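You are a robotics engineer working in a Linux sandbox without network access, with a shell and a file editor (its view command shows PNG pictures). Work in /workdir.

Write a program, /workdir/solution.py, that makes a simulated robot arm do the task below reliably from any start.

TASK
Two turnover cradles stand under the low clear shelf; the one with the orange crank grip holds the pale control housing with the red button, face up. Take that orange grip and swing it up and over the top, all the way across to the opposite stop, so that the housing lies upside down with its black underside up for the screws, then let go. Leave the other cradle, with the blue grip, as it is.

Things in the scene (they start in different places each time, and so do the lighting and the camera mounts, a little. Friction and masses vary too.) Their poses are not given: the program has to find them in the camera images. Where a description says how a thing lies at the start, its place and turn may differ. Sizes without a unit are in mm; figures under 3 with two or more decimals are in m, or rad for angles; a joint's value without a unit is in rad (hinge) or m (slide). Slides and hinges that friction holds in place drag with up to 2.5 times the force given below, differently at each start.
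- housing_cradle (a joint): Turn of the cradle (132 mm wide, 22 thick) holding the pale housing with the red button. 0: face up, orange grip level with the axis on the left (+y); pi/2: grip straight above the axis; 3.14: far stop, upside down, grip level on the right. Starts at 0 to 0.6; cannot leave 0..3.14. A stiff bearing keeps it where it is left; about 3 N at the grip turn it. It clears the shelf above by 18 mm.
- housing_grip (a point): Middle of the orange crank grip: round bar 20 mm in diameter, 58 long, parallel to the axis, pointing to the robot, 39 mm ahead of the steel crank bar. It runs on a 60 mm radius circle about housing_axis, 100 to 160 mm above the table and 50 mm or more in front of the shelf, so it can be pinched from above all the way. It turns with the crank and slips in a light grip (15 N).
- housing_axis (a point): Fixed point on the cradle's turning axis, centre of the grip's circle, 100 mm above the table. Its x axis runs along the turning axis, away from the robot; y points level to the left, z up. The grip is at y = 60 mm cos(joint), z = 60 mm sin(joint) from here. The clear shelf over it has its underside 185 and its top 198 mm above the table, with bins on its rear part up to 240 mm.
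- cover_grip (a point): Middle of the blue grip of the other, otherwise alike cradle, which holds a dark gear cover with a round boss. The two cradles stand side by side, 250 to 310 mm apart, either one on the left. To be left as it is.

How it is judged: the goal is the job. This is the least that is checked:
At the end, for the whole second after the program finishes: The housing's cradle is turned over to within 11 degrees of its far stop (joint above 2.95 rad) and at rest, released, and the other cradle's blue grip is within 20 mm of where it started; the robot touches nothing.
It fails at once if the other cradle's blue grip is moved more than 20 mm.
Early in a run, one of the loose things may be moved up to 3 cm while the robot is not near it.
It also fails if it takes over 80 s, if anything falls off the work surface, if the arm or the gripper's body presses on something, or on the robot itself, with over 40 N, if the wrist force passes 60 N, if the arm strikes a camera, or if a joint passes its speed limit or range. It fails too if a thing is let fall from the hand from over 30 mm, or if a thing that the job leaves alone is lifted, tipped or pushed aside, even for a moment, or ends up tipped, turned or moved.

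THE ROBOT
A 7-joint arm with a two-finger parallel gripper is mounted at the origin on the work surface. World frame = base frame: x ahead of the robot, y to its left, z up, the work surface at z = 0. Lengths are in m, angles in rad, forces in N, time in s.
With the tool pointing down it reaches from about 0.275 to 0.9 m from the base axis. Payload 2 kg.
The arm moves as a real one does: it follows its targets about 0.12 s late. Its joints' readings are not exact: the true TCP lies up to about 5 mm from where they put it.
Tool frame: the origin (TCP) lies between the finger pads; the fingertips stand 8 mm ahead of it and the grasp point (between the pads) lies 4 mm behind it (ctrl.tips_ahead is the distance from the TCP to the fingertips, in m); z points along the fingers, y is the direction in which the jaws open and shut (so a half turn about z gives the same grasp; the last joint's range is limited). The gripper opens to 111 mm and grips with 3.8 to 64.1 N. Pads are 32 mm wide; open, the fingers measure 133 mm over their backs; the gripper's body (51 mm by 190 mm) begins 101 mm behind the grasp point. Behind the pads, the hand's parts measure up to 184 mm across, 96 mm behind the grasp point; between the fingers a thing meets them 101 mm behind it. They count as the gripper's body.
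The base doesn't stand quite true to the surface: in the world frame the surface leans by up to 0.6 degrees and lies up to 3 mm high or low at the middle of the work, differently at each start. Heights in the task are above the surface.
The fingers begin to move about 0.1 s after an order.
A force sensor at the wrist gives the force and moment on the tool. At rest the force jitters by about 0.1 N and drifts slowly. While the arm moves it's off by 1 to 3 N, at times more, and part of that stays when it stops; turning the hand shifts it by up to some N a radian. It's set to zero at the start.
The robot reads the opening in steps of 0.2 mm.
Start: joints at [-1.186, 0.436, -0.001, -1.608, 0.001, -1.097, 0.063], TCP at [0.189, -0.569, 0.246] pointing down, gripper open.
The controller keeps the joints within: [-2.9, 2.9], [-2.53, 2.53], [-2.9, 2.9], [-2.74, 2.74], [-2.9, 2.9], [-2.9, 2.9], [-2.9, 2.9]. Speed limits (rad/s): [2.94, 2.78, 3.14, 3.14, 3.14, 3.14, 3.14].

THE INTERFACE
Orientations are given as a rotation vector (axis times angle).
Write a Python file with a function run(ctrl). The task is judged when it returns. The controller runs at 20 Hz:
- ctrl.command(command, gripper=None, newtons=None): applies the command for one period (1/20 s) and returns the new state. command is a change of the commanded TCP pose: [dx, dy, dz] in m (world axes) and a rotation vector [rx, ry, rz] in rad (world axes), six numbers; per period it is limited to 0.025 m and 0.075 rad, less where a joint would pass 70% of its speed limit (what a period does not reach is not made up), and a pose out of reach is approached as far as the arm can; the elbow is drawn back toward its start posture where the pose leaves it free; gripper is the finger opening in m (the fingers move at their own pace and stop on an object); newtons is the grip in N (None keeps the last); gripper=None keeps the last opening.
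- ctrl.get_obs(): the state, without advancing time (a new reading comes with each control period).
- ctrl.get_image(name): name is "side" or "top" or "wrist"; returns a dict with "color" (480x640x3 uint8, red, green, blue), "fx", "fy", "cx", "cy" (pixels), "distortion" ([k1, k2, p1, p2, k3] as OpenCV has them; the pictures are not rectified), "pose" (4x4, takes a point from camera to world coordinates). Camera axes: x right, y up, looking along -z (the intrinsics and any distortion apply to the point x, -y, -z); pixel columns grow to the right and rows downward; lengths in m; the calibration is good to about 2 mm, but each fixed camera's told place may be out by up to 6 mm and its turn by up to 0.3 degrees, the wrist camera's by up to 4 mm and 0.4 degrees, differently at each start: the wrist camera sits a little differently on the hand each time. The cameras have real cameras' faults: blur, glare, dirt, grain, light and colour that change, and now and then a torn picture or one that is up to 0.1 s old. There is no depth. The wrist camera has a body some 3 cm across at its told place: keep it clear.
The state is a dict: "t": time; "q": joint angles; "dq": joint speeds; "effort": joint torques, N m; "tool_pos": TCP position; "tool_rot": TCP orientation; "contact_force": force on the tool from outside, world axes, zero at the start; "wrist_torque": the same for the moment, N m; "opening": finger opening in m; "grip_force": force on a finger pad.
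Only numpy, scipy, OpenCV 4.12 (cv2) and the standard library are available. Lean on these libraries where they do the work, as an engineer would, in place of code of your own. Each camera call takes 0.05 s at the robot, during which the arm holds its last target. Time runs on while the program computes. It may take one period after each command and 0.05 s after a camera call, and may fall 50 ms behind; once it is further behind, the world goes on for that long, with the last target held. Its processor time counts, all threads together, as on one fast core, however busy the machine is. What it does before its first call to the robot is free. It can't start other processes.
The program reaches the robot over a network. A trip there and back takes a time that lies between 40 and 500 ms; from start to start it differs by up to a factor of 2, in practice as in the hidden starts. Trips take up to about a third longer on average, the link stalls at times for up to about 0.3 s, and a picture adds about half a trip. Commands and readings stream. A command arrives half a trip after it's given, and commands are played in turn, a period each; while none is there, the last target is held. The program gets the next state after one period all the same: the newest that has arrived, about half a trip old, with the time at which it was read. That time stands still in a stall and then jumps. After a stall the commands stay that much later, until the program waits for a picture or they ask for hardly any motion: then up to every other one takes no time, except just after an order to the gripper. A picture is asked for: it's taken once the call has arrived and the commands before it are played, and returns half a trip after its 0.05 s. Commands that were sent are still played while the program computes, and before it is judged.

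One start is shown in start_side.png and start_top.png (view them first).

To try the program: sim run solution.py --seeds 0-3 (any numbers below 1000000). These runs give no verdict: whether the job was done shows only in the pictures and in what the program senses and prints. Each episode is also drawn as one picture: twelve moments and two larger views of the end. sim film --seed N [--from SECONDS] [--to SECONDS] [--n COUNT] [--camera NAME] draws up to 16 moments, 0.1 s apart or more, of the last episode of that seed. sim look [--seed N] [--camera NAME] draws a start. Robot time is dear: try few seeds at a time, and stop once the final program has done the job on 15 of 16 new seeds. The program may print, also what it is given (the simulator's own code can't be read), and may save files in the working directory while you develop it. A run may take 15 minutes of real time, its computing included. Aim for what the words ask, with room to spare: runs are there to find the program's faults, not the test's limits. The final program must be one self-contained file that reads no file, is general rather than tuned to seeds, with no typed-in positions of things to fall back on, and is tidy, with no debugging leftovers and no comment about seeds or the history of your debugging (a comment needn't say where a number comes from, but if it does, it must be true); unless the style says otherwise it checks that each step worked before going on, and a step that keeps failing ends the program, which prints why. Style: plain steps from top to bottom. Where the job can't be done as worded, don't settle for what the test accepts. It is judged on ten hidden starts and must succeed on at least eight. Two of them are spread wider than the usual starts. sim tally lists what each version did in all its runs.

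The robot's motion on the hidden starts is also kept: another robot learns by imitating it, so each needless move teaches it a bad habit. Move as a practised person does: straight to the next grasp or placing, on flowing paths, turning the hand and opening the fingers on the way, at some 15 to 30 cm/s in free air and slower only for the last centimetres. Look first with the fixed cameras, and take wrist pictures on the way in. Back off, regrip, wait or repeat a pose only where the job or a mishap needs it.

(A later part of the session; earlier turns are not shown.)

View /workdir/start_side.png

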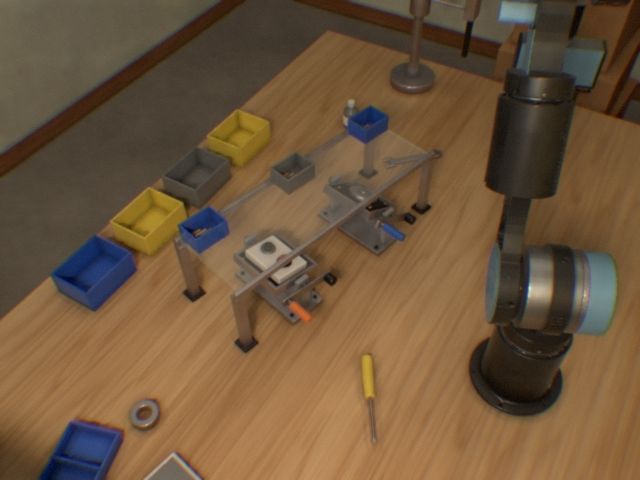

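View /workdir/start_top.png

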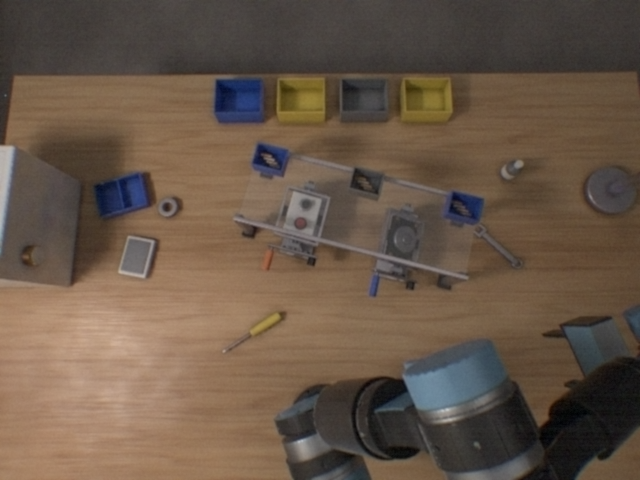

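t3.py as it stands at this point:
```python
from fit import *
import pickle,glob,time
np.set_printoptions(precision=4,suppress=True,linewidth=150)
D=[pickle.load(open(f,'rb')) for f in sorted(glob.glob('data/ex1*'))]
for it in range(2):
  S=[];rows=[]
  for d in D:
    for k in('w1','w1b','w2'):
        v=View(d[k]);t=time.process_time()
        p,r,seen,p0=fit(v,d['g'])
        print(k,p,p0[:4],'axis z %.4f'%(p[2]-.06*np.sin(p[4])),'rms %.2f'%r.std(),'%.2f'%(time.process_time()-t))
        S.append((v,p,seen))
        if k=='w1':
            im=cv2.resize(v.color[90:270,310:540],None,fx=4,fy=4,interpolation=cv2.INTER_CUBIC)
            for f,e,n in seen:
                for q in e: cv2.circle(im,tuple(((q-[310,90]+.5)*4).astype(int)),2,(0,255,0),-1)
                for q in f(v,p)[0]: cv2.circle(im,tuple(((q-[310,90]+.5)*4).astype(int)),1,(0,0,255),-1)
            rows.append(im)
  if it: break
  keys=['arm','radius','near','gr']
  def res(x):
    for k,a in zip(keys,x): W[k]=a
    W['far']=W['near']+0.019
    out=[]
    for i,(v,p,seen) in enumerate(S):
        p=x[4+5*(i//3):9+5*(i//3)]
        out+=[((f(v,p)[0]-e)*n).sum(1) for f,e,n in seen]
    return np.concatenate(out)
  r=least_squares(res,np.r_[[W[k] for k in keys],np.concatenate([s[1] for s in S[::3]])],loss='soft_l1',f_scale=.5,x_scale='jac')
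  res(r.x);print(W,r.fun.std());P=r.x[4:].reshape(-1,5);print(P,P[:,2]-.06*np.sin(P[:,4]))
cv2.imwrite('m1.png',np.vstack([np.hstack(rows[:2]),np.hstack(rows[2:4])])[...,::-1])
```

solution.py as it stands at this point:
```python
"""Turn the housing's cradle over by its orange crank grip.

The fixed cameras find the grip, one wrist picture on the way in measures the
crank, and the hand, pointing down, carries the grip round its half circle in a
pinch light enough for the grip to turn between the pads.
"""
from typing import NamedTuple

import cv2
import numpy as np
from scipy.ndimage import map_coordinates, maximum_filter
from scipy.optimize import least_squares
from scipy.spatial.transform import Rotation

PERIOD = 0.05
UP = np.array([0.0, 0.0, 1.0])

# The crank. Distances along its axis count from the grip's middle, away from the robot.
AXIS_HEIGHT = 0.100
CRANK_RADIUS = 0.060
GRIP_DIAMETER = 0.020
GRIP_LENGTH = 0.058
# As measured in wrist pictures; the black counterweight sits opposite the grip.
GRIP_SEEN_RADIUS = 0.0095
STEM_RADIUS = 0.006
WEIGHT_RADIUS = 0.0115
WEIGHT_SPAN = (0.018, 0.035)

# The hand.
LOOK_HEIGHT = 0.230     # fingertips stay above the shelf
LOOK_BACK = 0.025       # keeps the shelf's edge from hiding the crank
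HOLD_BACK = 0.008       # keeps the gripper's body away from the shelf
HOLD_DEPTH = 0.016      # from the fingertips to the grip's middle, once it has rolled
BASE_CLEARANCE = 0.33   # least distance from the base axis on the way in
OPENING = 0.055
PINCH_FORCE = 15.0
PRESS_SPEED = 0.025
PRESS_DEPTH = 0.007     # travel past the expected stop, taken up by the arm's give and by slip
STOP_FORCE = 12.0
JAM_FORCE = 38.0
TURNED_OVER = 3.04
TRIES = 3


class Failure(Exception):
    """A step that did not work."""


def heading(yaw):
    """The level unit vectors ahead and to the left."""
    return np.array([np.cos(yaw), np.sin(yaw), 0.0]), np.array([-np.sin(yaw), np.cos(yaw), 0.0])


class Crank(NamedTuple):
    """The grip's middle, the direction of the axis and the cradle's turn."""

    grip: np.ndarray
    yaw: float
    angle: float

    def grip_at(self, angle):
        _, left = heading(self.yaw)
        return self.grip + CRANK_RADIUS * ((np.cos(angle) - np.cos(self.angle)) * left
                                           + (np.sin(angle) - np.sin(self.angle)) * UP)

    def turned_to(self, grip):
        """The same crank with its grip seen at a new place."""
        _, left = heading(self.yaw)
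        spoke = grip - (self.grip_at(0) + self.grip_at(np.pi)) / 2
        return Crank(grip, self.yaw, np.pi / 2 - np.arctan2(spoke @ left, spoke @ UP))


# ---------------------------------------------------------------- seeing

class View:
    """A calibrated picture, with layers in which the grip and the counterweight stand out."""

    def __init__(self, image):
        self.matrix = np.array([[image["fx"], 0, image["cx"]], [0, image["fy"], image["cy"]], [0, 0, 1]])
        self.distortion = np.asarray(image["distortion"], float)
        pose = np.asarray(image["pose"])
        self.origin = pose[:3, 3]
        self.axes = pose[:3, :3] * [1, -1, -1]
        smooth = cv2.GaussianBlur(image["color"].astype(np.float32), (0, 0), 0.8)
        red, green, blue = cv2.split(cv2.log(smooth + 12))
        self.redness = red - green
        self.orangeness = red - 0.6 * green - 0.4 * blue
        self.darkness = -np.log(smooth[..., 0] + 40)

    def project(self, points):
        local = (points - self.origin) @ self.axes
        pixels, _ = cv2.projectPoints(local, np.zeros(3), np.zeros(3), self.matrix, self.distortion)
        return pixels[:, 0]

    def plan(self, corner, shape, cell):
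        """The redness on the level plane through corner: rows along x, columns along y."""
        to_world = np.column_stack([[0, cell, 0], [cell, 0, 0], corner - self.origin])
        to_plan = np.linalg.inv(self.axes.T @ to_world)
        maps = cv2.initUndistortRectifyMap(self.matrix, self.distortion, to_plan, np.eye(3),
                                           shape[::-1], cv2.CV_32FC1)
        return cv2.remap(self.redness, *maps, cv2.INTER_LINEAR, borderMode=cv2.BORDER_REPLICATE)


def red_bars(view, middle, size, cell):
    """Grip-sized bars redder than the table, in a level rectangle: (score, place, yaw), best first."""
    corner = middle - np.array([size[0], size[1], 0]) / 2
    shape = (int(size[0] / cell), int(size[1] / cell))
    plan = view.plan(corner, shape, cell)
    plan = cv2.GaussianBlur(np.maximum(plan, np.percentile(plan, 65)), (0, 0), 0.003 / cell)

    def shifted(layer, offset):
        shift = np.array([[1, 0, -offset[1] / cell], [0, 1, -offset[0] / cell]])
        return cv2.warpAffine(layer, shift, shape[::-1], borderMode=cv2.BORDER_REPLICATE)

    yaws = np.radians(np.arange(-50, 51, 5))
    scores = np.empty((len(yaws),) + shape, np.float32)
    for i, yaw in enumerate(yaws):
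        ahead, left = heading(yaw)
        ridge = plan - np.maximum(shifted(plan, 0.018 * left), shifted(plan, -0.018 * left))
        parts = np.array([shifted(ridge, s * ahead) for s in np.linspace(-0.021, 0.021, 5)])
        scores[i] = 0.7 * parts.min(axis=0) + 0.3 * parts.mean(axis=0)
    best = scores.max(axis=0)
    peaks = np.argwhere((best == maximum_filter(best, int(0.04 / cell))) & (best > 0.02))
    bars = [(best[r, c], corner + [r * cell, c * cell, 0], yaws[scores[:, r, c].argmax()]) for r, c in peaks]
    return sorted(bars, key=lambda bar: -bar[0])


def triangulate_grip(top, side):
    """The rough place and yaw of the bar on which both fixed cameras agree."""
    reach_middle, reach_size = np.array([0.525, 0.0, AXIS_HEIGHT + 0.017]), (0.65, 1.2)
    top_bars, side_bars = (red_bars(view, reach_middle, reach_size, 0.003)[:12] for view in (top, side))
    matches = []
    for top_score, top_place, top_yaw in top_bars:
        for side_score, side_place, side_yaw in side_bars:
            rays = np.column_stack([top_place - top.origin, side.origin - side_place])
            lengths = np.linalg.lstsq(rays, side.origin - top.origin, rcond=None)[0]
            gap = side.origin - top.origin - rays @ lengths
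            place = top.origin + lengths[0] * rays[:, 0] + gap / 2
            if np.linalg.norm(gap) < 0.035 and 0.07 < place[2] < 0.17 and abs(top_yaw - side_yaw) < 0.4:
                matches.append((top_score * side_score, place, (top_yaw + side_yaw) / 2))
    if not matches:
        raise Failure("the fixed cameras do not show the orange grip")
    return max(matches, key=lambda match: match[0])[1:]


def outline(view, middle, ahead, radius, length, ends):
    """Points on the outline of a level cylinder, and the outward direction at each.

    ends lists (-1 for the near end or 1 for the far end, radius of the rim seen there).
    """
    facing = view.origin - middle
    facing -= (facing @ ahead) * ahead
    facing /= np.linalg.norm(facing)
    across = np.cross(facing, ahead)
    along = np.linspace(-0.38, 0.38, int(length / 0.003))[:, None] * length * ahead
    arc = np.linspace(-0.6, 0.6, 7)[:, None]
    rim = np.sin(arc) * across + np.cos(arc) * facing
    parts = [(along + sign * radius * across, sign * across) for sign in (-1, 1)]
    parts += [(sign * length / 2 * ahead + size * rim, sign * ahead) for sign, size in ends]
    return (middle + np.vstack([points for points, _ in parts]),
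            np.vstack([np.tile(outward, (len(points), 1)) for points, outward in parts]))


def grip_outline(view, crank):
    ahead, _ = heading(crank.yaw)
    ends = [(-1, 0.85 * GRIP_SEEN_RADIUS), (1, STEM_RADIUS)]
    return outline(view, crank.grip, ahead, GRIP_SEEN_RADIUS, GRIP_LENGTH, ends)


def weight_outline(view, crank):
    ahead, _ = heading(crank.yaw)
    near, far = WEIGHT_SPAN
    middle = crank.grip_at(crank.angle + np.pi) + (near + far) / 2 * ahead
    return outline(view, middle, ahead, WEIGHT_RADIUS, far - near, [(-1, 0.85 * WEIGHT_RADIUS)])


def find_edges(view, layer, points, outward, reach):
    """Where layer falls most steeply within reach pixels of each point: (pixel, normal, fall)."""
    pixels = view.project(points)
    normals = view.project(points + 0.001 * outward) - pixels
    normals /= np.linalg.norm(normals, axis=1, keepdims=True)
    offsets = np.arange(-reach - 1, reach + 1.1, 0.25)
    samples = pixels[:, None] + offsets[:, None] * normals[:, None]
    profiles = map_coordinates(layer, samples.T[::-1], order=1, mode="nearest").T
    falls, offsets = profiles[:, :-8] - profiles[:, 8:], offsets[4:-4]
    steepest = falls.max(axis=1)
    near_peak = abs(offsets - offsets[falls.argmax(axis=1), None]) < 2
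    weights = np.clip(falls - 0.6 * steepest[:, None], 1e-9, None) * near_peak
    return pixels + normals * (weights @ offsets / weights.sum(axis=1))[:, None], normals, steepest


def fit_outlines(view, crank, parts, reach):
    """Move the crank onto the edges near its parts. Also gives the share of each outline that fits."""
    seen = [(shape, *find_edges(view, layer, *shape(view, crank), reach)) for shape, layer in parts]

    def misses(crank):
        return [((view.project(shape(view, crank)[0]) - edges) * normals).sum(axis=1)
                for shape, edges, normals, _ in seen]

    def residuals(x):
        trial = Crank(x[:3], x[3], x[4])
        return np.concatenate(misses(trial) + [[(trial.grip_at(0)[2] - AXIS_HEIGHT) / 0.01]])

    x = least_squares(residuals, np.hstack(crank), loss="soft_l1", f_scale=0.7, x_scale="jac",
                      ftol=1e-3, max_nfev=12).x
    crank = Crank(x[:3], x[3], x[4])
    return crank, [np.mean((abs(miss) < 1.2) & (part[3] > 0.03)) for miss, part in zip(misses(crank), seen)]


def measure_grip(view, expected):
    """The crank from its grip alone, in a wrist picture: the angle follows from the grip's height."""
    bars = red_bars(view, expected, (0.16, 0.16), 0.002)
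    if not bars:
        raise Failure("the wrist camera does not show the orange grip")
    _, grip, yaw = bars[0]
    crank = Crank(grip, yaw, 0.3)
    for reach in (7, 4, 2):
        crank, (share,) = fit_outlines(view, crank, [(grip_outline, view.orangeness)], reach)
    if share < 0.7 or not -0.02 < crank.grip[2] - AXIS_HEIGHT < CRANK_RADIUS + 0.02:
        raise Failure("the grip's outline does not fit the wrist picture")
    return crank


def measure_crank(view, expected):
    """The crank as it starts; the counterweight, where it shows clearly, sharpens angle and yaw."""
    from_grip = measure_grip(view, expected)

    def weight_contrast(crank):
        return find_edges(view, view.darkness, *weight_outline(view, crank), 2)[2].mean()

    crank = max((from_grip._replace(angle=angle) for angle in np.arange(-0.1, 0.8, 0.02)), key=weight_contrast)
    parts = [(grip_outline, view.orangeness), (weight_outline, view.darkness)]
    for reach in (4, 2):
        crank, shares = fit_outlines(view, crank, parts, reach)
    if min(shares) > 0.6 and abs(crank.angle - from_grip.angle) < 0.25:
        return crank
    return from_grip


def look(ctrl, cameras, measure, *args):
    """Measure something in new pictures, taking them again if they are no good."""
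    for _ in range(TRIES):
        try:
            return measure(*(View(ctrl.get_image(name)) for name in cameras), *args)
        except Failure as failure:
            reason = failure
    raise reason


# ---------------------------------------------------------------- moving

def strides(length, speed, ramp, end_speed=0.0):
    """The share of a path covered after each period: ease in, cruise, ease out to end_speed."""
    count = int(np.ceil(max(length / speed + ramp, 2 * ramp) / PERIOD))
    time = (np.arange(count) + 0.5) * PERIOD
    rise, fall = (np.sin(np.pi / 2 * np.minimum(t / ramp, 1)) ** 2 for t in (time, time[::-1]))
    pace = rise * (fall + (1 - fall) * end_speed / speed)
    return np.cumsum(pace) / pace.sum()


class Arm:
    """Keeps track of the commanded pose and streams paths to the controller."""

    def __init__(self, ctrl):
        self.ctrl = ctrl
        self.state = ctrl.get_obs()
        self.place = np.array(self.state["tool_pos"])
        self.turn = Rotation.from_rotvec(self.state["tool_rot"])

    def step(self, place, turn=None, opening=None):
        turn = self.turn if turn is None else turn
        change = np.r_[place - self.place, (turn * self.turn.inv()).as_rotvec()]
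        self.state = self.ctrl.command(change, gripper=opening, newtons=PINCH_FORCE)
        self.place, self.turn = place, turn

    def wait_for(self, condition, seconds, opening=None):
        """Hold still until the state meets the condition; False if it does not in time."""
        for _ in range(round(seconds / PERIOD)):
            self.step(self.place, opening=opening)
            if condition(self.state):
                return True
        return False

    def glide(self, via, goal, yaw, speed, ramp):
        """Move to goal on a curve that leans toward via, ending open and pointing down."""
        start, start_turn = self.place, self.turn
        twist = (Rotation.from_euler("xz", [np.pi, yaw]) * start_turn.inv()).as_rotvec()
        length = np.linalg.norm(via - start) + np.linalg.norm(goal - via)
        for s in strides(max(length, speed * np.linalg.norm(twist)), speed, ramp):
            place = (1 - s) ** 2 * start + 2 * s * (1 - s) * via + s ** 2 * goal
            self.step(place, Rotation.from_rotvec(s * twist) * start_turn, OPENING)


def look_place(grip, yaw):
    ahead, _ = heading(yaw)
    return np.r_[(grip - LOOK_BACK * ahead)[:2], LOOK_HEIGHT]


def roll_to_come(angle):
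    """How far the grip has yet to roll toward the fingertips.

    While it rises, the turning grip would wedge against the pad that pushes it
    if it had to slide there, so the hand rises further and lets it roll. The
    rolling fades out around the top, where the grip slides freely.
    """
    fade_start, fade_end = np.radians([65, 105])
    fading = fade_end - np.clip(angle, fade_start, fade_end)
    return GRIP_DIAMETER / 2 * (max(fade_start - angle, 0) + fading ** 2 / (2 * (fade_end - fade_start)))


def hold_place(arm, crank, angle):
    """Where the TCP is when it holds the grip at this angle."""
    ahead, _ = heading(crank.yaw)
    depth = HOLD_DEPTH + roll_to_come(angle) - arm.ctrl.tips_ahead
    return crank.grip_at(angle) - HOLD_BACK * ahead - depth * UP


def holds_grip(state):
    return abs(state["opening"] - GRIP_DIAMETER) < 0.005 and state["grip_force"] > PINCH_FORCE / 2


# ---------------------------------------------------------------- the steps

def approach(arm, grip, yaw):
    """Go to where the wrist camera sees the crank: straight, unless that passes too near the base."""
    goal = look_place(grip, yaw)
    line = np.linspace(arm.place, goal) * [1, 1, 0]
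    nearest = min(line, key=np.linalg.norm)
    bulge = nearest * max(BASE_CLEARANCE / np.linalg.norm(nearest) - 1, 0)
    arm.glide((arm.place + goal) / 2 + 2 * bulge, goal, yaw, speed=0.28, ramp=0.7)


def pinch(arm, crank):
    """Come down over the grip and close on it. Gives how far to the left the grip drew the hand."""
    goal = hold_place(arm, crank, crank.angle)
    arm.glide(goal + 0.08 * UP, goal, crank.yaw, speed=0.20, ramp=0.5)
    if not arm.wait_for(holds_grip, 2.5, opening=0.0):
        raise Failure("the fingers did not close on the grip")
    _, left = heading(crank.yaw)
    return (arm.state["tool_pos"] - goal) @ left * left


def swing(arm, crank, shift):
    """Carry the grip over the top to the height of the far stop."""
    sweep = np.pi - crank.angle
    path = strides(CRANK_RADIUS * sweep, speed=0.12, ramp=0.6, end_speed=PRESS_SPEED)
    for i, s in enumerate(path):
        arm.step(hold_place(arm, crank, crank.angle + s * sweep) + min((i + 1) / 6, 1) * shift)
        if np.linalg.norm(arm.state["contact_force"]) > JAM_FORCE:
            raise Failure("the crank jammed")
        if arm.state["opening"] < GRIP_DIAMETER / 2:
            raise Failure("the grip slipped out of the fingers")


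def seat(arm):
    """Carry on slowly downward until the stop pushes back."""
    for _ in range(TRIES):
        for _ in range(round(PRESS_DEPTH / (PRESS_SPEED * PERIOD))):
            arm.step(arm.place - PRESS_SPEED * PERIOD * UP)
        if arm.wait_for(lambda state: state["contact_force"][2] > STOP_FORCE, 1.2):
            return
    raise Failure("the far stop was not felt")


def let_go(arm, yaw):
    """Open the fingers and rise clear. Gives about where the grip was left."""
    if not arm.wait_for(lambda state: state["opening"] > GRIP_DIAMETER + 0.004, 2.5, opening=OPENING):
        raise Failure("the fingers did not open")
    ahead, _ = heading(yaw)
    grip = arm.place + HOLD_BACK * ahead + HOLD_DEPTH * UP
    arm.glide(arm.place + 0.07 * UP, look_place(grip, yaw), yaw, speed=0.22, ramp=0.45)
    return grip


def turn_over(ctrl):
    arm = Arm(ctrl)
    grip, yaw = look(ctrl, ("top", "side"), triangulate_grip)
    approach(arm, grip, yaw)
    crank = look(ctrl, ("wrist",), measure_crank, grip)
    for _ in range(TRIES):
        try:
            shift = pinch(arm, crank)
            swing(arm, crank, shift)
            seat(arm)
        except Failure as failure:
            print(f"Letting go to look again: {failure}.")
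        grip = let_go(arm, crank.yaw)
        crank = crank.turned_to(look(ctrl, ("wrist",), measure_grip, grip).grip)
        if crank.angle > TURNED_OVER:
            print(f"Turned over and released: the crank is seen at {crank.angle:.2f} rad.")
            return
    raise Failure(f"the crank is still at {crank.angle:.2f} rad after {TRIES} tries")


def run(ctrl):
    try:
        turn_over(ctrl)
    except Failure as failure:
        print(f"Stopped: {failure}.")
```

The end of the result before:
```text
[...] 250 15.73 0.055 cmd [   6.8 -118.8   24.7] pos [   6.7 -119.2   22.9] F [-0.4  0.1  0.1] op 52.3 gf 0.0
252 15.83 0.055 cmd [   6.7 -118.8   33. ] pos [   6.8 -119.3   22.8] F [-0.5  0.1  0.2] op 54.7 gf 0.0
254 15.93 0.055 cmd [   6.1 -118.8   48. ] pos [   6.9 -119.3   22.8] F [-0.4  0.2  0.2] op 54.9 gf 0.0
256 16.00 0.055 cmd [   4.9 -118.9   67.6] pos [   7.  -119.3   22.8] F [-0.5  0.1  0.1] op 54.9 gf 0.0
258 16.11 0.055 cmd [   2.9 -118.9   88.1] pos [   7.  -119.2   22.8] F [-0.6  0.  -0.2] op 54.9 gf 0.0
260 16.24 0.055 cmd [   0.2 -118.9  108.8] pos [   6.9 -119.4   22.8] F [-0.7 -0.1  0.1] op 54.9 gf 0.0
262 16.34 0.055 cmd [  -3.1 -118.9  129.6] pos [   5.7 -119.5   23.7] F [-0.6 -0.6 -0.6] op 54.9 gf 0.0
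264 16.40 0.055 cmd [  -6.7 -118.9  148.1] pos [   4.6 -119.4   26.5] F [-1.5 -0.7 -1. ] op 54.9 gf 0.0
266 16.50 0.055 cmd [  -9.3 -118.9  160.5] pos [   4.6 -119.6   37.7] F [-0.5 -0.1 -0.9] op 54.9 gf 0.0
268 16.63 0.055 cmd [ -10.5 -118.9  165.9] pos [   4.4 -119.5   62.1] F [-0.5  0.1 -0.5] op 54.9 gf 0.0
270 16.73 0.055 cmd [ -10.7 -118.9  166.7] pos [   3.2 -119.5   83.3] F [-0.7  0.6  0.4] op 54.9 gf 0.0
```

```bash
cd /workdir; cat > t6.py <<'E'
import solution as S
from solution import *
import pickle,glob,time,sys
np.set_printoptions(precision=4,suppress=True,linewidth=150)
_f=S.fit_outlines
def f(*a):
    r=_f(*a); print('      ',a[3],np.hstack(r[0]),np.array(r[1])); return r
S.fit_outlines=f
r=pickle.load(open(sys.argv[1],'rb'))
I=[i[2] for i in r['images']]
g,y=triangulate_grip(View(I[0]),View(I[1]));print(g,y)
print(measure_crank(View(I[2]),g))
cv2.imwrite('m1.png',cv2.resize(I[2]['color'][90:290,280:560,::-1],None,fx=4,fy=4))
E
python3 t6.py data/run_1799217639334509446.pkl
```

View /workdir/m1.png

```text
[ 0.4394 -0.0591  0.097 ] -0.21816615649929116
       7 [ 0.4334 -0.0636  0.0837 -0.1565 -0.2756] [0.75]
       4 [ 0.4335 -0.0628  0.0834 -0.1937 -0.2796] [0.75]
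       2 [ 0.4342 -0.0626  0.088  -0.196  -0.2012] [0.75]
       4 [ 0.4342 -0.0622  0.0923 -0.188  -0.0724] [0.7308 0.4118]
       2 [ 0.4346 -0.0621  0.095  -0.192  -0.0512] [0.7885 0.4706]
Crank(grip=array([ 0.4342, -0.0626,  0.088 ]), yaw=np.float64(-0.19599369570775627), angle=np.float64(-0.20115900557333347))
```

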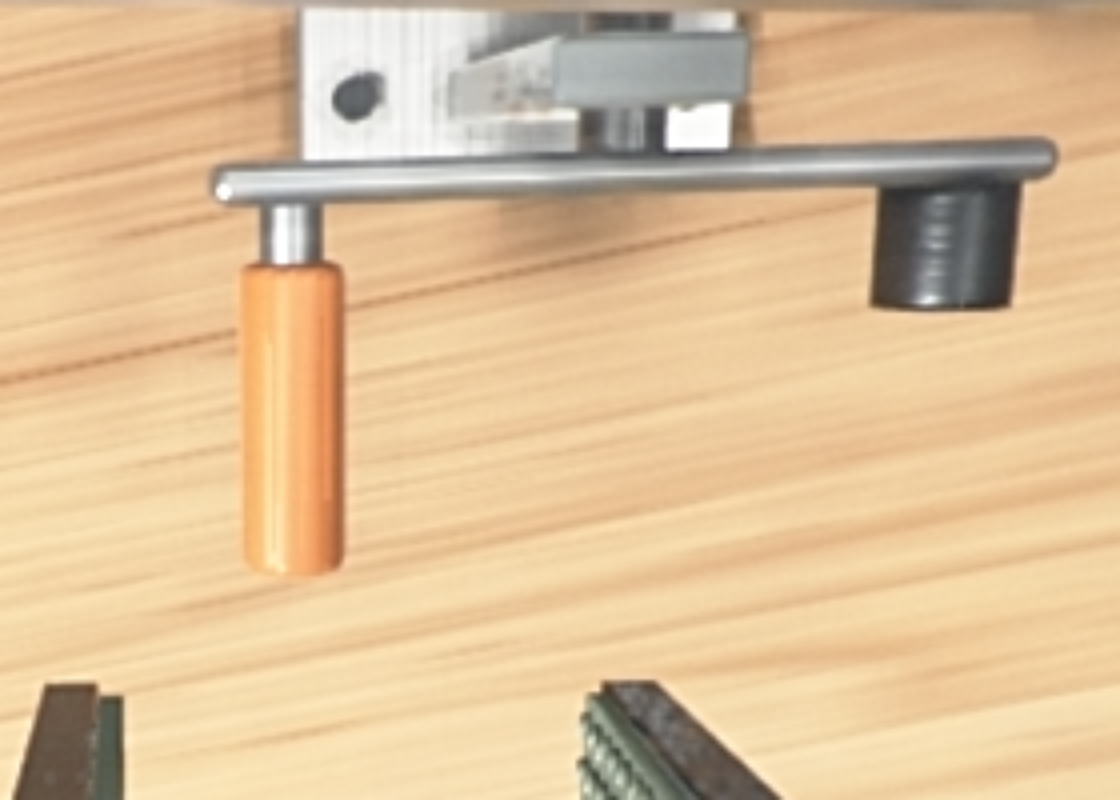

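```bash
cd /workdir; python3 - <<'E'
s=open('solution.py').read()
a=s.index('def fit_outlines');b=s.index('def look(')
s=s[:a]+'''def best_match(view, shape, layer, cranks):
    """Of several cranks, the one whose outline lies on the strongest edges."""
    return max(cranks, key=lambda crank: find_edges(view, layer, *shape(view, crank), 2)[2].mean())


def fit_outlines(view, crank, parts, reach):
    """Move the crank onto the edges near its parts, each a pair (outline function, layer).

    Also gives the share of points that fit, on the side or end where that share is least.
    """
    seen = [find_edges(view, layer, *shape(view, crank), reach) for shape, layer in parts]
    edges, normals, falls = (np.concatenate(column) for column in zip(*seen))

    def residuals(x):
        trial = Crank(x[:3], x[3], x[4])
        pixels = view.project(np.vstack([shape(view, trial)[0] for shape, _ in parts]))
        return np.r_[((pixels - edges) * normals).sum(axis=1), (trial.grip_at(0)[2] - AXIS_HEIGHT) / 0.01]

    fit = least_squares(residuals, np.hstack(crank), loss="soft_l1", f_scale=0.7, x_scale="jac",
                        ftol=1e-3, max_nfev=12)
    fits = (abs(fit.fun[:-1]) < 1.2) & (falls > 0.03)
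    outward = np.vstack([shape(view, crank)[1] for shape, _ in parts])
    stretches = np.split(fits, np.flatnonzero(np.diff(outward, axis=0).any(axis=1)) + 1)
    return Crank(fit.x[:3], fit.x[3], fit.x[4]), min(stretch.mean() for stretch in stretches)


def measure_grip(view, expected):
    """The crank from its grip alone, in a wrist picture: the angle follows from the grip's height."""
    bars = red_bars(view, expected, (0.16, 0.16), 0.002)
    if not bars:
        raise Failure("the wrist camera does not show the orange grip")
    _, grip, yaw = bars[0]
    ahead, _ = heading(yaw)
    part = (grip_outline, view.orangeness)
    crank = best_match(view, *part, [Crank(grip + s * ahead, yaw, 0.3) for s in np.linspace(-0.016, 0.016, 17)])
    for reach in (7, 4, 2):
        crank, share = fit_outlines(view, crank, [part], reach)
    if share < 0.4 or not -0.02 < crank.grip[2] - AXIS_HEIGHT < CRANK_RADIUS + 0.02:
        raise Failure("the grip's outline does not fit the wrist picture")
    return crank


def measure_crank(view, expected):
    """The crank as it starts; the counterweight, where it shows clearly, sharpens angle and yaw."""
    from_grip = measure_grip(view, expected)
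    parts = [(grip_outline, view.orangeness), (weight_outline, view.darkness)]
    crank = best_match(view, *parts[1], [from_grip._replace(angle=a) for a in np.arange(-0.1, 0.8, 0.02)])
    for reach in (4, 2):
        crank, share = fit_outlines(view, crank, parts, reach)
    if share < 0.4 or abs(crank.angle - from_grip.angle) > 0.25:
        crank = from_grip
    return crank._replace(angle=max(crank.angle, 0.0))


'''+s[b:]
s=s.replace("np.radians([65, 105])","np.radians([55, 80])")
s=s.replace("return GRIP_DIAMETER / 2 * (max(fade","return ROLL_RADIUS * (max(fade")
s=s.replace("HOLD_DEPTH = 0.016      #","HOLD_DEPTH = 0.013      #")
s=s.replace("BASE_CLEARANCE = 0.33 ","ROLL_RADIUS = 0.009     # a little under the grip's radius, so that the hand never runs ahead\nBASE_CLEARANCE = 0.33 ")
s=s.replace("rolling fades out around the top, where the grip slides freely.","rolling fades out toward the top, where the grip slides freely.")
s=s.replace('< 0.005 and state["grip_force"] > PINCH_FORCE / 2','< 0.002 and state["grip_force"] > 0.8 * PINCH_FORCE')
open('solution.py','w').write(s)
E
cat > t7.py <<'E'
import solution as S
from solution import *
import pickle,glob,time,sys
np.set_printoptions(precision=4,suppress=True,linewidth=150)
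_f=S.fit_outlines;L=[]
def f(*a):
    r=_f(*a); L.append(r); return r
S.fit_outlines=f
rng=np.random.default_rng(0)
def test(name,top,side,w):
    g,y=triangulate_grip(View(top),View(side)); v=View(w); L.clear();t=time.process_time()
    c=measure_crank(v,g); print(name[-14:],g,'%.2f'%y,'|',np.hstack(c),'axis z %.4f'%c.grip_at(0)[2],'grip-only dz %.1f dyaw %.3f ang %.2f'%((L[2][0].grip[2]-c.grip[2])*1e3,L[2][0].yaw-c.yaw,L[2][0].angle),'shares %.2f %.2f'%(L[2][1],L[4][1]),'%.2fs'%(time.process_time()-t))
    E=[]
    for i in range(N):
        try: E.append(np.hstack(measure_crank(v,g+rng.uniform(-1,1,3)*[.035,.035,.02]))-np.hstack(c))
        except Failure as e: print('   FAIL',e)
    if N: print('     spread',abs(np.array(E)).max(0))
N=int(sys.argv[1])
for fn in sorted(glob.glob('data/ex1*')) if len(sys.argv)<3 else []:
    d=pickle.load(open(fn,'rb')); test(fn,d['top'],d['side'],d['w1'])
for fn in sorted(glob.glob('data/run*'))[-int(sys.argv[2]) if len(sys.argv)>2 else 0:]:
    I=pickle.load(open(fn,'rb'))['images']; test(fn,I[0][2],I[1][2],[i[2] for i in I if i[0]=='wrist'][0])
E
python3 t7.py 12
```

```text
6014596805.pkl [ 0.5057 -0.1958  0.1262] -0.04 | [ 0.506  -0.1986  0.1158  0.0603  2.8759] axis z 0.1000 grip-only dz 0.0 dyaw 0.000 ang 2.88 shares 1.00 1.00 0.15s
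     spread [0.0001 0.     0.0003 0.0041 2.8759]
6023201875.pkl [ 0.4512 -0.0947  0.1196] -0.04 | [ 0.4422 -0.1025  0.1196 -0.0939  0.3895] axis z 0.0968 grip-only dz -0.0 dyaw -0.001 ang 0.33 shares 1.00 1.00 0.13s
     spread [ 0.      0.      0.      0.0008 18.7924]
6136266061.pkl [ 0.4394 -0.0591  0.097 ] -0.22 | [ 0.441  -0.0628  0.1043 -0.1963  0.0182] axis z 0.1033 grip-only dz -0.1 dyaw -0.001 ang 0.07 shares 0.57 0.57 0.15s
     spread [0.     0.     0.0001 0.0009 0.0182]
6161498488.pkl [ 0.4688 -0.1262  0.141 ] 0.00 | [ 0.4767 -0.1383  0.127  -0.0046  0.4653] axis z 0.1001 grip-only dz 0.3 dyaw 0.006 ang 0.47 shares 1.00 1.00 0.14s
     spread [ 0.0001  0.      0.0003  0.0061 21.0524]
7441183465.pkl [ 0.5039 -0.1357  0.128 ] -0.04 | [ 0.5101 -0.1428  0.1232 -0.1024  0.4528] axis z 0.0970 grip-only dz -0.2 dyaw 0.002 ang 0.39 shares 0.71 0.71 0.13s
     spread [ 0.      0.      0.0003  0.0019 14.8612]
0185124225.pkl [ 0.4688 -0.1262  0.141 ] 0.00 | [ 0.4767 -0.1384  0.1261  0.001   2.6914] axis z 0.1000 grip-only dz 0.0 dyaw 0.000 ang 2.69 shares 1.00 1.00 0.15s
     spread [ 0.0001  0.      0.0002  0.0045 16.6085]
0336321022.pkl [ 0.4394 -0.0591  0.097 ] -0.22 | [ 0.4412 -0.0625  0.1035 -0.1958  0.0149] axis z 0.1026 grip-only dz 0.4 dyaw 0.005 ang 0.07 shares 0.71 0.71 0.15s
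     spread [0.0001 0.     0.0004 0.005  9.3448]
3661266781.pkl [ 0.4688 -0.1262  0.141 ] 0.00 | [ 0.4767 -0.1384  0.1261  0.0007  6.7323] axis z 0.1000 grip-only dz 0.0 dyaw 0.000 ang 6.73 shares 1.00 1.00 0.15s
     spread [ 0.      0.      0.0001  0.004  14.8097]
9334509446.pkl [ 0.4394 -0.0591  0.097 ] -0.22 | [ 0.441  -0.0626  0.1037 -0.1955  0.0141] axis z 0.1028 grip-only dz 0.1 dyaw -0.000 ang 0.06 shares 0.57 0.57 0.14s
     spread [0.     0.     0.     0.     0.0141]
```

```bash
cd /workdir; python3 - <<'E'
s=open('solution.py').read()
s=s.replace('''        raise Failure("the grip's outline does not fit the wrist picture")
    return crank
''','''        raise Failure("the grip's outline does not fit the wrist picture")
    return crank._replace(angle=np.arcsin(min((crank.grip[2] - AXIS_HEIGHT) / CRANK_RADIUS, 1)))
''')
open('solution.py','w').write(s)
E
python3 t7.py 12
cat > t8.py <<'E'
import solution as S
from solution import *
import pickle,glob,time,sys
np.set_printoptions(precision=1,suppress=True,linewidth=150)
_f=S.fit_outlines;L=[]
def f(*a):
    r=_f(*a); L.append(r); return r
S.fit_outlines=f
rng=np.random.default_rng(0)
def degr(c):
    c=c.astype(np.float32); m=np.median(c[...,0])
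    yield 'over',c*255/m
    yield 'over2',c*285/m
    yield 'dark',c*60/m+rng.normal(0,4,c.shape)
    yield 'blur',cv2.GaussianBlur(c,(0,0),2)
    yield 'haze',c*.55+100
    yield 'warm',c*[1.15,1,.75]
    yield 'cool',c*[.8,1,1.2]
for fn in sorted(glob.glob('data/ex1*')):
    d=pickle.load(open(fn,'rb')); c=measure_crank(View(d['w1']),d['g']); print(fn)
    for n,im in degr(d['w1']['color']):
        L.clear()
        try:
            e=measure_crank(View(dict(d['w1'],color=np.clip(im,0,255).astype(np.uint8))),d['g'])
            print('  ',n,(np.hstack(e)-np.hstack(c))*[1e3,1e3,1e3,57,57],'%.2f %.2f'%(L[2][1],L[4][1]))
        except Failure as x: print('  ',n,x,[l[1] for l in L])
E
python3 t8.py
```

```text
6014596805.pkl [ 0.5057 -0.1958  0.1262] -0.04 | [ 0.5061 -0.1986  0.116   0.0643  0.3303] axis z 0.0966 grip-only dz -0.3 dyaw -0.004 ang 2.88 shares 1.00 1.00 0.14s
     spread [0. 0. 0. 0. 0.]
6023201875.pkl [ 0.4512 -0.0947  0.1196] -0.04 | [ 0.4422 -0.1025  0.1196 -0.0939  0.3895] axis z 0.0968 grip-only dz -0.0 dyaw -0.001 ang 0.33 shares 1.00 1.00 0.12s
     spread [0. 0. 0. 0. 0.]
6136266061.pkl [ 0.4394 -0.0591  0.097 ] -0.22 | [ 0.441  -0.0628  0.1043 -0.1963  0.0182] axis z 0.1033 grip-only dz -0.1 dyaw -0.001 ang 0.07 shares 0.57 0.57 0.13s
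     spread [0.     0.     0.     0.     0.0002]
6161498488.pkl [ 0.4688 -0.1262  0.141 ] 0.00 | [ 0.4767 -0.1383  0.127  -0.0046  0.4653] axis z 0.1001 grip-only dz 0.3 dyaw 0.006 ang 0.47 shares 1.00 1.00 0.14s
     spread [0. 0. 0. 0. 0.]
7441183465.pkl [ 0.5039 -0.1357  0.128 ] -0.04 | [ 0.5101 -0.1428  0.1232 -0.1024  0.4528] axis z 0.0970 grip-only dz -0.2 dyaw 0.002 ang 0.39 shares 0.71 0.71 0.12s
     spread [0. 0. 0. 0. 0.]
0185124225.pkl [ 0.4688 -0.1262  0.141 ] 0.00 | [ 0.4766 -0.1384  0.1259 -0.0035  0.4618] axis z 0.0992 grip-only dz 0.2 dyaw 0.005 ang 2.69 shares 1.00 1.00 0.15s
     spread [0. 0. 0. 0. 0.]
0336321022.pkl [ 0.4394 -0.0591  0.097 ] -0.22 | [ 0.4412 -0.0625  0.1035 -0.1958  0.0149] axis z 0.1026 grip-only dz 0.4 dyaw 0.005 ang 0.07 shares 0.71 0.71 0.17s
     spread [0.     0.     0.     0.     0.0002]
3661266781.pkl [ 0.4688 -0.1262  0.141 ] 0.00 | [ 0.4766 -0.1384  0.1259 -0.0033  0.4616] axis z 0.0992 grip-only dz 0.1 dyaw 0.004 ang 6.73 shares 1.00 1.00 0.15s
     spread [0. 0. 0. 0. 0.]
9334509446.pkl [ 0.4394 -0.0591  0.097 ] -0.22 | [ 0.441  -0.0626  0.1037 -0.1955  0.0141] axis z 0.1028 grip-only dz 0.1 dyaw -0.000 ang 0.06 shares 0.57 0.57 0.15s
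     spread [0. 0. 0. 0. 0.]
data/ex1_1799217226014596805.pkl
   over [0.1 0.  1.3 0.  0.3] 1.00 1.00
   over2 [ 0.1 -0.   1.   0.   0.3] 1.00 1.00
   dark [ 0.2  0.   0.6 -0.1  0.2] 0.95 0.95
   blur [-0.3 -0.  -2.4  0.1 -0.7] 1.00 1.00
   haze [-0.1 -0.  -0.5 -0.  -0.1] 1.00 1.00
   warm [-0.  -0.  -0.1  0.  -0. ] 1.00 1.00
   cool [ 0.   0.   0.1 -0.   0. ] 1.00 1.00
data/ex1_1799217226023201875.pkl
   over [ 0.3  0.   1.6 -0.1  0.4] 1.00 1.00
   over2 the grip's outline does not fit the wrist picture [np.float64(0.0), np.float64(0.0), np.float64(0.10526315789473684)]
   dark [-0.  0.  0.  0. -0.] 0.95 0.95
   blur [-0.4  0.  -2.3  0.1 -0.6] 1.00 1.00
   haze [-0.3  0.  -1.1  0.1 -0.3] 1.00 1.00
   warm [ 0.  0. -0.  0. -0.] 1.00 1.00
   cool [ 0.  -0.   0.1 -0.   0. ] 1.00 1.00
data/ex1_1799217226136266061.pkl
   over [ 0.1 -0.   1.1 -0.   0.5] 0.86 0.43
   over2 the grip's outline does not fit the wrist picture [np.float64(0.10526315789473684), np.float64(0.21052631578947367), np.float64(0.21052631578947367)]
   dark [-0.1  0.  -0.3  0.  -0.2] 0.71 0.57
   blur [ 0.4  0.5  4.3 -0.   1.4] 0.43 0.57
   haze [-0.   0.1  0.2  0.  -0. ] 0.57 0.57
   warm [ 0.2 -0.   1.4 -0.1  0.6] 0.86 0.43
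   cool [-0. -0. -0.  0. -0.] 0.57 0.57
data/ex1_1799217226161498488.pkl
   over the grip's outline does not fit the wrist picture [np.float64(0.0), np.float64(0.0), np.float64(0.0)]
   over2 the grip's outline does not fit the wrist picture [np.float64(0.0), np.float64(0.0), np.float64(0.0)]
   dark [ 0.1  0.1  0.6 -0.1  0.1] 1.00 1.00
   blur [-0.1 -0.2 -2.2  0.2 -0.5] 1.00 1.00
   haze [-0.4 -0.1 -1.7  0.1 -0.4] 1.00 1.00
   warm [-0.  -0.  -0.2  0.  -0. ] 1.00 1.00
   cool [ 0.   0.   0.3 -0.   0.1] 1.00 1.00
data/ex1_1799217237441183465.pkl
   over [ 0.2 -0.1 -0.9  0.  -0.2] 0.71 0.71
   over2 [ 0.3 -0.1 -1.5  0.1 -0.3] 0.71 0.71
   dark [ 0.1 -0.1  0.3  0.1  0.1] 0.71 0.71
   blur [-0.1 -0.4 -2.9  0.1 -0.5] 1.00 1.00
   haze [-0.2  0.   0.7 -0.   0.1] 0.71 0.86
   warm [ 0.  -0.  -0.1  0.1 -0. ] 0.57 0.71
   cool [ 0.  -0.  -0.1 -0.  -0. ] 0.57 0.71
```

```bash
cd /workdir; cat > t9.py <<'E'
from solution import *
import pickle,glob
np.set_printoptions(precision=3,suppress=True,linewidth=150)
F=sorted(glob.glob('data/ex1*'));rows=[]
for i,k in((1,285),(2,285),(3,255),(2,0),(4,0)):
    d=pickle.load(open(F[i],'rb')); c=measure_crank(View(d['w1']),d['g']); im=d['w1']['color'].astype(np.float32);m=np.median(im[...,0]);print(m)
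    im=np.clip(im*(k/m if k else 1),0,255).astype(np.uint8); v=View(dict(d['w1'],color=im))
    print(c.grip,[(round(float(s),3),p) for s,p,y in red_bars(v,d['g'],(.16,.16),.002)[:3]])
    e,n,f=find_edges(v,v.orangeness,*grip_outline(v,c),3)
    print(((v.project(grip_outline(v,c)[0])-e)*n).sum(1)[-14:],f[-14:])
    g=lambda r:np.dstack([np.clip((r-np.median(r))*300+100,0,255).astype(np.uint8)]*3)
    sl=np.s_[120:270,280:440]
    rows.append(cv2.resize(np.vstack([im[sl],g(v.redness)[sl],g(v.orangeness)[sl]]),None,fx=2.4,fy=2.4))
cv2.imwrite('m1.png',np.hstack(rows)[...,::-1])
E
python3 t9.py
```

View /workdir/m1.png

```text
147.0
[ 0.442 -0.103  0.12 ] [(0.224, array([ 0.438, -0.109,  0.121])), (0.083, array([ 0.384, -0.051,  0.121]))]
[ 0.192  0.001 -0.165 -0.066 -0.071 -0.298 -0.428 -0.735 -0.576 -0.471 -0.36  -0.005  0.105 -0.091] [0.326 0.269 0.184 0.165 0.166 0.145 0.126 0.266 0.275 0.267 0.257 0.264 0.251 0.271]
231.0
[ 0.441 -0.063  0.104] [(0.187, array([ 0.438, -0.07 ,  0.093])), (0.117, array([ 0.366, -0.004,  0.093])), (0.02, array([ 0.36 , -0.14 ,  0.093]))]
[ 0.64   0.497 -0.484 -2.257 -2.784 -2.986  0.707 -0.599 -0.333 -0.193 -0.26  -0.1   -0.068 -0.326] [0.182 0.116 0.068 0.061 0.062 0.04  0.016 0.257 0.3   0.308 0.284 0.31  0.304 0.248]
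101.0
[ 0.477 -0.138  0.127] [(0.282, array([ 0.388, -0.073,  0.14 ])), (0.271, array([ 0.478, -0.141,  0.14 ])), (0.041, array([ 0.546, -0.127,  0.14 ]))]
[ 0.358  0.052 -0.518 -0.474 -0.951 -0.871 -0.748 -0.665 -0.575 -0.473 -0.529 -0.453 -0.345 -0.45 ] [0.212 0.192 0.174 0.164 0.15  0.14  0.136 0.32  0.372 0.376 0.35  0.356 0.388 0.36 ]
231.0
[ 0.441 -0.063  0.104] [(0.16, array([ 0.438, -0.068,  0.093]))]
[ 0.743  0.581  0.215 -0.158 -2.264 -2.856 -0.073 -0.481 -0.203 -0.037 -0.04   0.159  0.189 -0.075] [0.156 0.12  0.091 0.061 0.034 0.022 0.019 0.264 0.302 0.302 0.294 0.327 0.335 0.285]
154.0
[ 0.51  -0.143  0.123] [(0.313, array([ 0.51 , -0.141,  0.128]))]
[-0.214 -0.136  2.119  2.635 -0.9   -0.346 -0.424 -0.349 -0.137  0.097 -0.085 -0.214 -0.044  0.236] [0.177 0.135 0.207 0.168 0.106 0.175 0.194 0.298 0.333 0.327 0.324 0.319 0.304 0.287]
```

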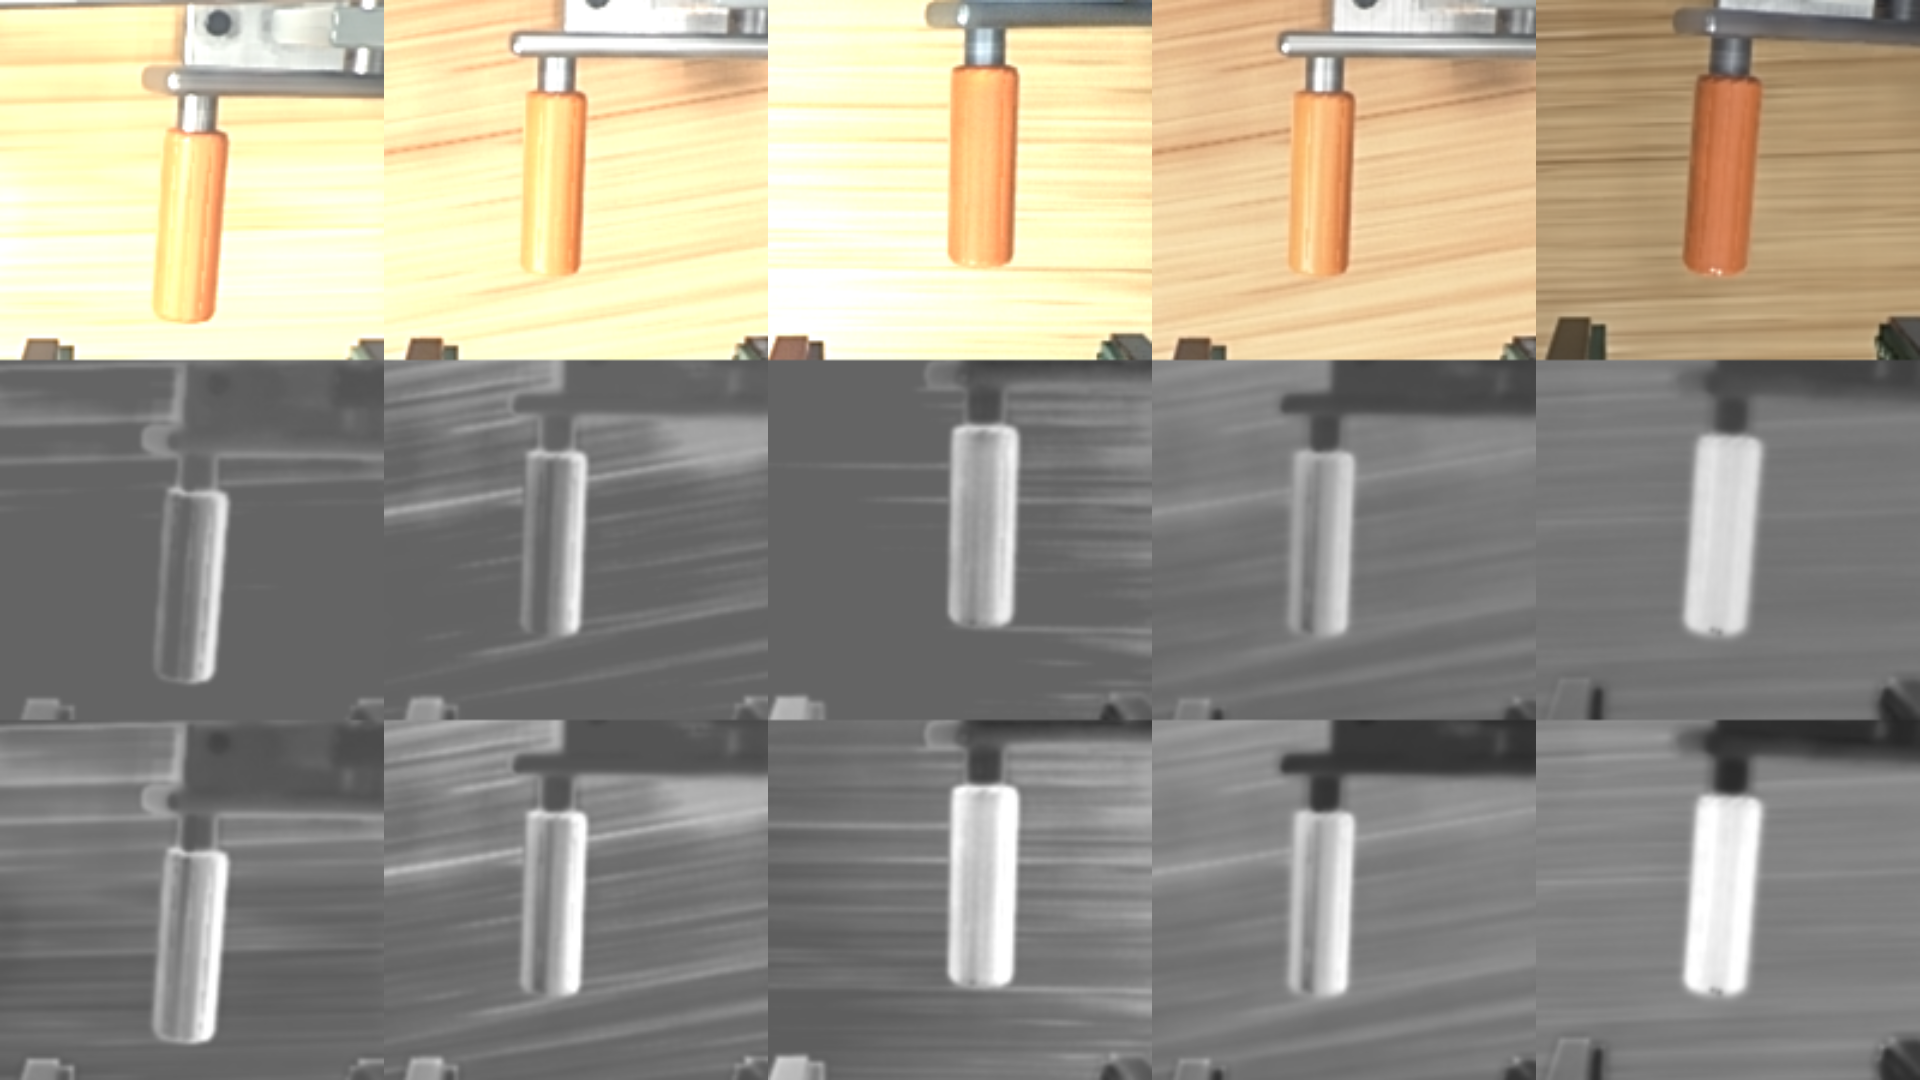

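```bash
cd /workdir; python3 - <<'E'
s=open('solution.py').read()
a=s.index('def measure_grip');b=s.index('def measure_crank')
s=s[:a]+'''def measure_grip(view, expected):
    """The crank from its grip alone, in a wrist picture: the angle follows from the grip's height."""
    part = (grip_outline, view.orangeness)
    for _, place, yaw in red_bars(view, expected, (0.16, 0.16), 0.002)[:3]:
        ahead, left = heading(yaw)
        for slide in (0.009 * left, 0.016 * ahead):
            crank = best_match(view, *part, [Crank(place + s * slide, yaw, 0.3) for s in np.linspace(-1, 1, 15)])
            place = crank.grip
        for reach in (5, 4, 2):
            crank, share = fit_outlines(view, crank, [part], reach)
        rise = (crank.grip[2] - AXIS_HEIGHT) / CRANK_RADIUS
        if share > 0.35 and -0.3 < rise < 1.3:
            return crank._replace(angle=np.arcsin(min(rise, 1)))
    raise Failure("the wrist camera does not show the orange grip clearly")


'''+s[b:]
s=s.replace("np.linspace(-0.6, 0.6, 7)","np.linspace(-0.95, 0.95, 11)").replace("if share < 0.4 or abs","if share < 0.35 or abs")
open('solution.py','w').write(s)
E
python3 t7.py 8 | cut -c1-170; python3 t8.py;cat solution.py wrap.py > ex3.py; sim run ex3.py --seeds 0,5,6
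```

```text
6014596805.pkl [ 0.5057 -0.1958  0.1262] -0.04 | [ 0.5062 -0.1986  0.1163  0.0641  0.3313] axis z 0.0968 grip-only dz -0.2 dyaw -0.003 ang 0.27 shares 1.00 1.00 0.16s
     spread [0. 0. 0. 0. 0.]
6023201875.pkl [ 0.4512 -0.0947  0.1196] -0.04 | [ 0.4423 -0.1025  0.1198 -0.0941  0.39  ] axis z 0.0969 grip-only dz 0.0 dyaw 0.000 ang 0.34 shares 1.00 1.00 0.19s
     spread [0. 0. 0. 0. 0.]
6136266061.pkl [ 0.4394 -0.0591  0.097 ] -0.22 | [ 0.4411 -0.0629  0.1037 -0.1964  0.0138] axis z 0.1029 grip-only dz -0.0 dyaw -0.001 ang -9.49 shares 0.73 0.73 0.16s
     spread [0. 0. 0. 0. 0.]
6161498488.pkl [ 0.4688 -0.1262  0.141 ] 0.00 | [ 0.4768 -0.1383  0.1269 -0.0043  0.4648] axis z 0.1000 grip-only dz 0.2 dyaw 0.006 ang 2.67 shares 1.00 1.00 0.16s
     spread [0.     0.     0.     0.     0.0001]
7441183465.pkl [ 0.5039 -0.1357  0.128 ] -0.04 | [ 0.5101 -0.1428  0.1232 -0.1031  0.4527] axis z 0.0969 grip-only dz 0.0 dyaw 0.003 ang 0.40 shares 0.82 0.82 0.15s
     spread [0. 0. 0. 0. 0.]
0185124225.pkl [ 0.4688 -0.1262  0.141 ] 0.00 | [ 0.4767 -0.1383  0.1262 -0.0034  0.4624] axis z 0.0994 grip-only dz 0.2 dyaw 0.005 ang -3.60 shares 1.00 1.00 0.15s
     spread [0.     0.     0.     0.     0.0001]
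0336321022.pkl [ 0.4394 -0.0591  0.097 ] -0.22 | [ 0.4413 -0.0625  0.1035 -0.1957  0.0147] axis z 0.1026 grip-only dz 0.3 dyaw 0.005 ang -6.22 shares 0.82 0.82 0.16s
     spread [0. 0. 0. 0. 0.]
3661266781.pkl [ 0.4688 -0.1262  0.141 ] 0.00 | [ 0.4767 -0.1383  0.1262 -0.0033  0.4623] axis z 0.0994 grip-only dz 0.2 dyaw 0.005 ang 0.45 shares 1.00 1.00 0.17s
     spread [0. 0. 0. 0. 0.]
9334509446.pkl [ 0.4394 -0.0591  0.097 ] -0.22 | [ 0.4411 -0.0627  0.1033 -0.1959  0.0116] axis z 0.1026 grip-only dz 0.1 dyaw 0.001 ang 0.06 shares 0.73 0.73 0.13s
     spread [0. 0. 0. 0. 0.]
data/ex1_1799217226014596805.pkl
   over [0.1 0.  1.1 0.  0.3] 1.00 1.00
   over2 [ 0.1 -0.   1.   0.   0.3] 1.00 1.00
   dark [ 0.2  0.   0.7 -0.1  0.2] 0.95 0.95
   blur [-0.4 -0.  -2.4  0.2 -0.7] 1.00 1.00
   haze [-0.2 -0.  -0.8  0.  -0.2] 1.00 1.00
   warm [-0.  -0.  -0.1  0.  -0. ] 1.00 1.00
   cool [-0. -0.  0. -0.  0.] 1.00 1.00
data/ex1_1799217226023201875.pkl
   over [ 0.3  0.   1.6 -0.1  0.4] 1.00 1.00
   over2 [ 0.4 -0.   1.7 -0.1  0.5] 1.00 1.00
   dark [-0.1  0.  -0.4  0.  -0.1] 0.95 0.95
   blur [-0.4  0.  -2.   0.2 -0.5] 1.00 1.00
   haze [-0.4  0.  -1.5  0.1 -0.4] 1.00 1.00
   warm [-0.   0.  -0.1  0.  -0. ] 1.00 1.00
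   cool [ 0.   0.   0.1 -0.   0. ] 1.00 1.00
data/ex1_1799217226136266061.pkl
   over [ 0.1 -0.1  0.4 -0.   0.2] 0.64 0.64
   over2 [ 0.2 -0.1  0.6 -0.1  0.4] 0.64 0.64
   dark [-0.1 -0.  -0.2  0.  -0.1] 0.64 0.64
   blur [0.2 0.4 1.6 0.1 0.4] 0.64 0.64
   haze [-0.1  0.1 -0.2  0.  -0.2] 0.64 0.64
   warm [ 0.1 -0.1  0.6 -0.1  0.3] 0.64 0.64
   cool [ 0. -0. -0. -0.  0.] 0.73 0.73
data/ex1_1799217226161498488.pkl
   over [ 0.3  0.2  1.9 -0.1  0.4] 0.00 1.00
   over2 [ 0.3  0.1  1.4 -0.   0.3] 0.09 1.00
   dark [ 0.1  0.1  0.7 -0.1  0.1] 1.00 1.00
   blur [-0.2 -0.1 -1.9  0.2 -0.4] 1.00 1.00
   haze [-0.4 -0.1 -1.8  0.1 -0.4] 1.00 1.00
   warm [-0.  -0.  -0.3  0.  -0.1] 1.00 1.00
   cool [ 0.   0.   0.2 -0.   0. ] 1.00 1.00
data/ex1_1799217237441183465.pkl
   over [ 0.2 -0.  -0.5 -0.  -0.1] 0.73 0.73
   over2 [ 0.3 -0.  -0.8 -0.  -0.2] 0.73 0.82
   dark [-0.   0.   0.9 -0.   0.2] 0.82 0.82
   blur [-0.  -0.3 -1.8  0.2 -0.3] 1.00 1.00
   haze [-0.3  0.   0.3  0.1  0.1] 0.91 0.82
   warm [-0.  -0.  -0.1  0.1 -0. ] 0.73 0.82
   cool [ 0. -0. -0. -0. -0.] 0.73 0.82
seed 0: ran (14.28 s, 0.11 s of it while the program computed)
  peaks (forces smoothed over 0.04 s; joint_speed as a share of its limit): {'wrist_N': 26.33, 'joint_speed': 0.17}
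  printed:
    Turned over and released: the crank is seen at 3.15 rad.
    data/run_1799217822080855650.pkl
seed 5: ran (16.23 s, 0.17 s of it while the program computed)
  peaks (forces smoothed over 0.04 s; joint_speed as a share of its limit): {'wrist_N': 22.63, 'joint_speed': 0.19}
  printed:
    Turned over and released: the crank is seen at 3.18 rad.
    data/run_1799217826674862911.pkl
seed 6: ran (14.11 s, 0.22 s of it while the program computed)
  peaks (forces smoothed over 0.04 s; joint_speed as a share of its limit): {'wrist_N': 30.34, 'joint_speed': 0.19}
  printed:
    Turned over and released: the crank is seen at 3.17 rad.
    data/run_1799217824867336087.pkl
seed 0 drawn, picture: /workdir/pics/film_14_0.png
seed 5 drawn, picture: /workdir/pics/film_14_5.png
seed 6 drawn, picture: /workdir/pics/film_14_6.png
3 run
```

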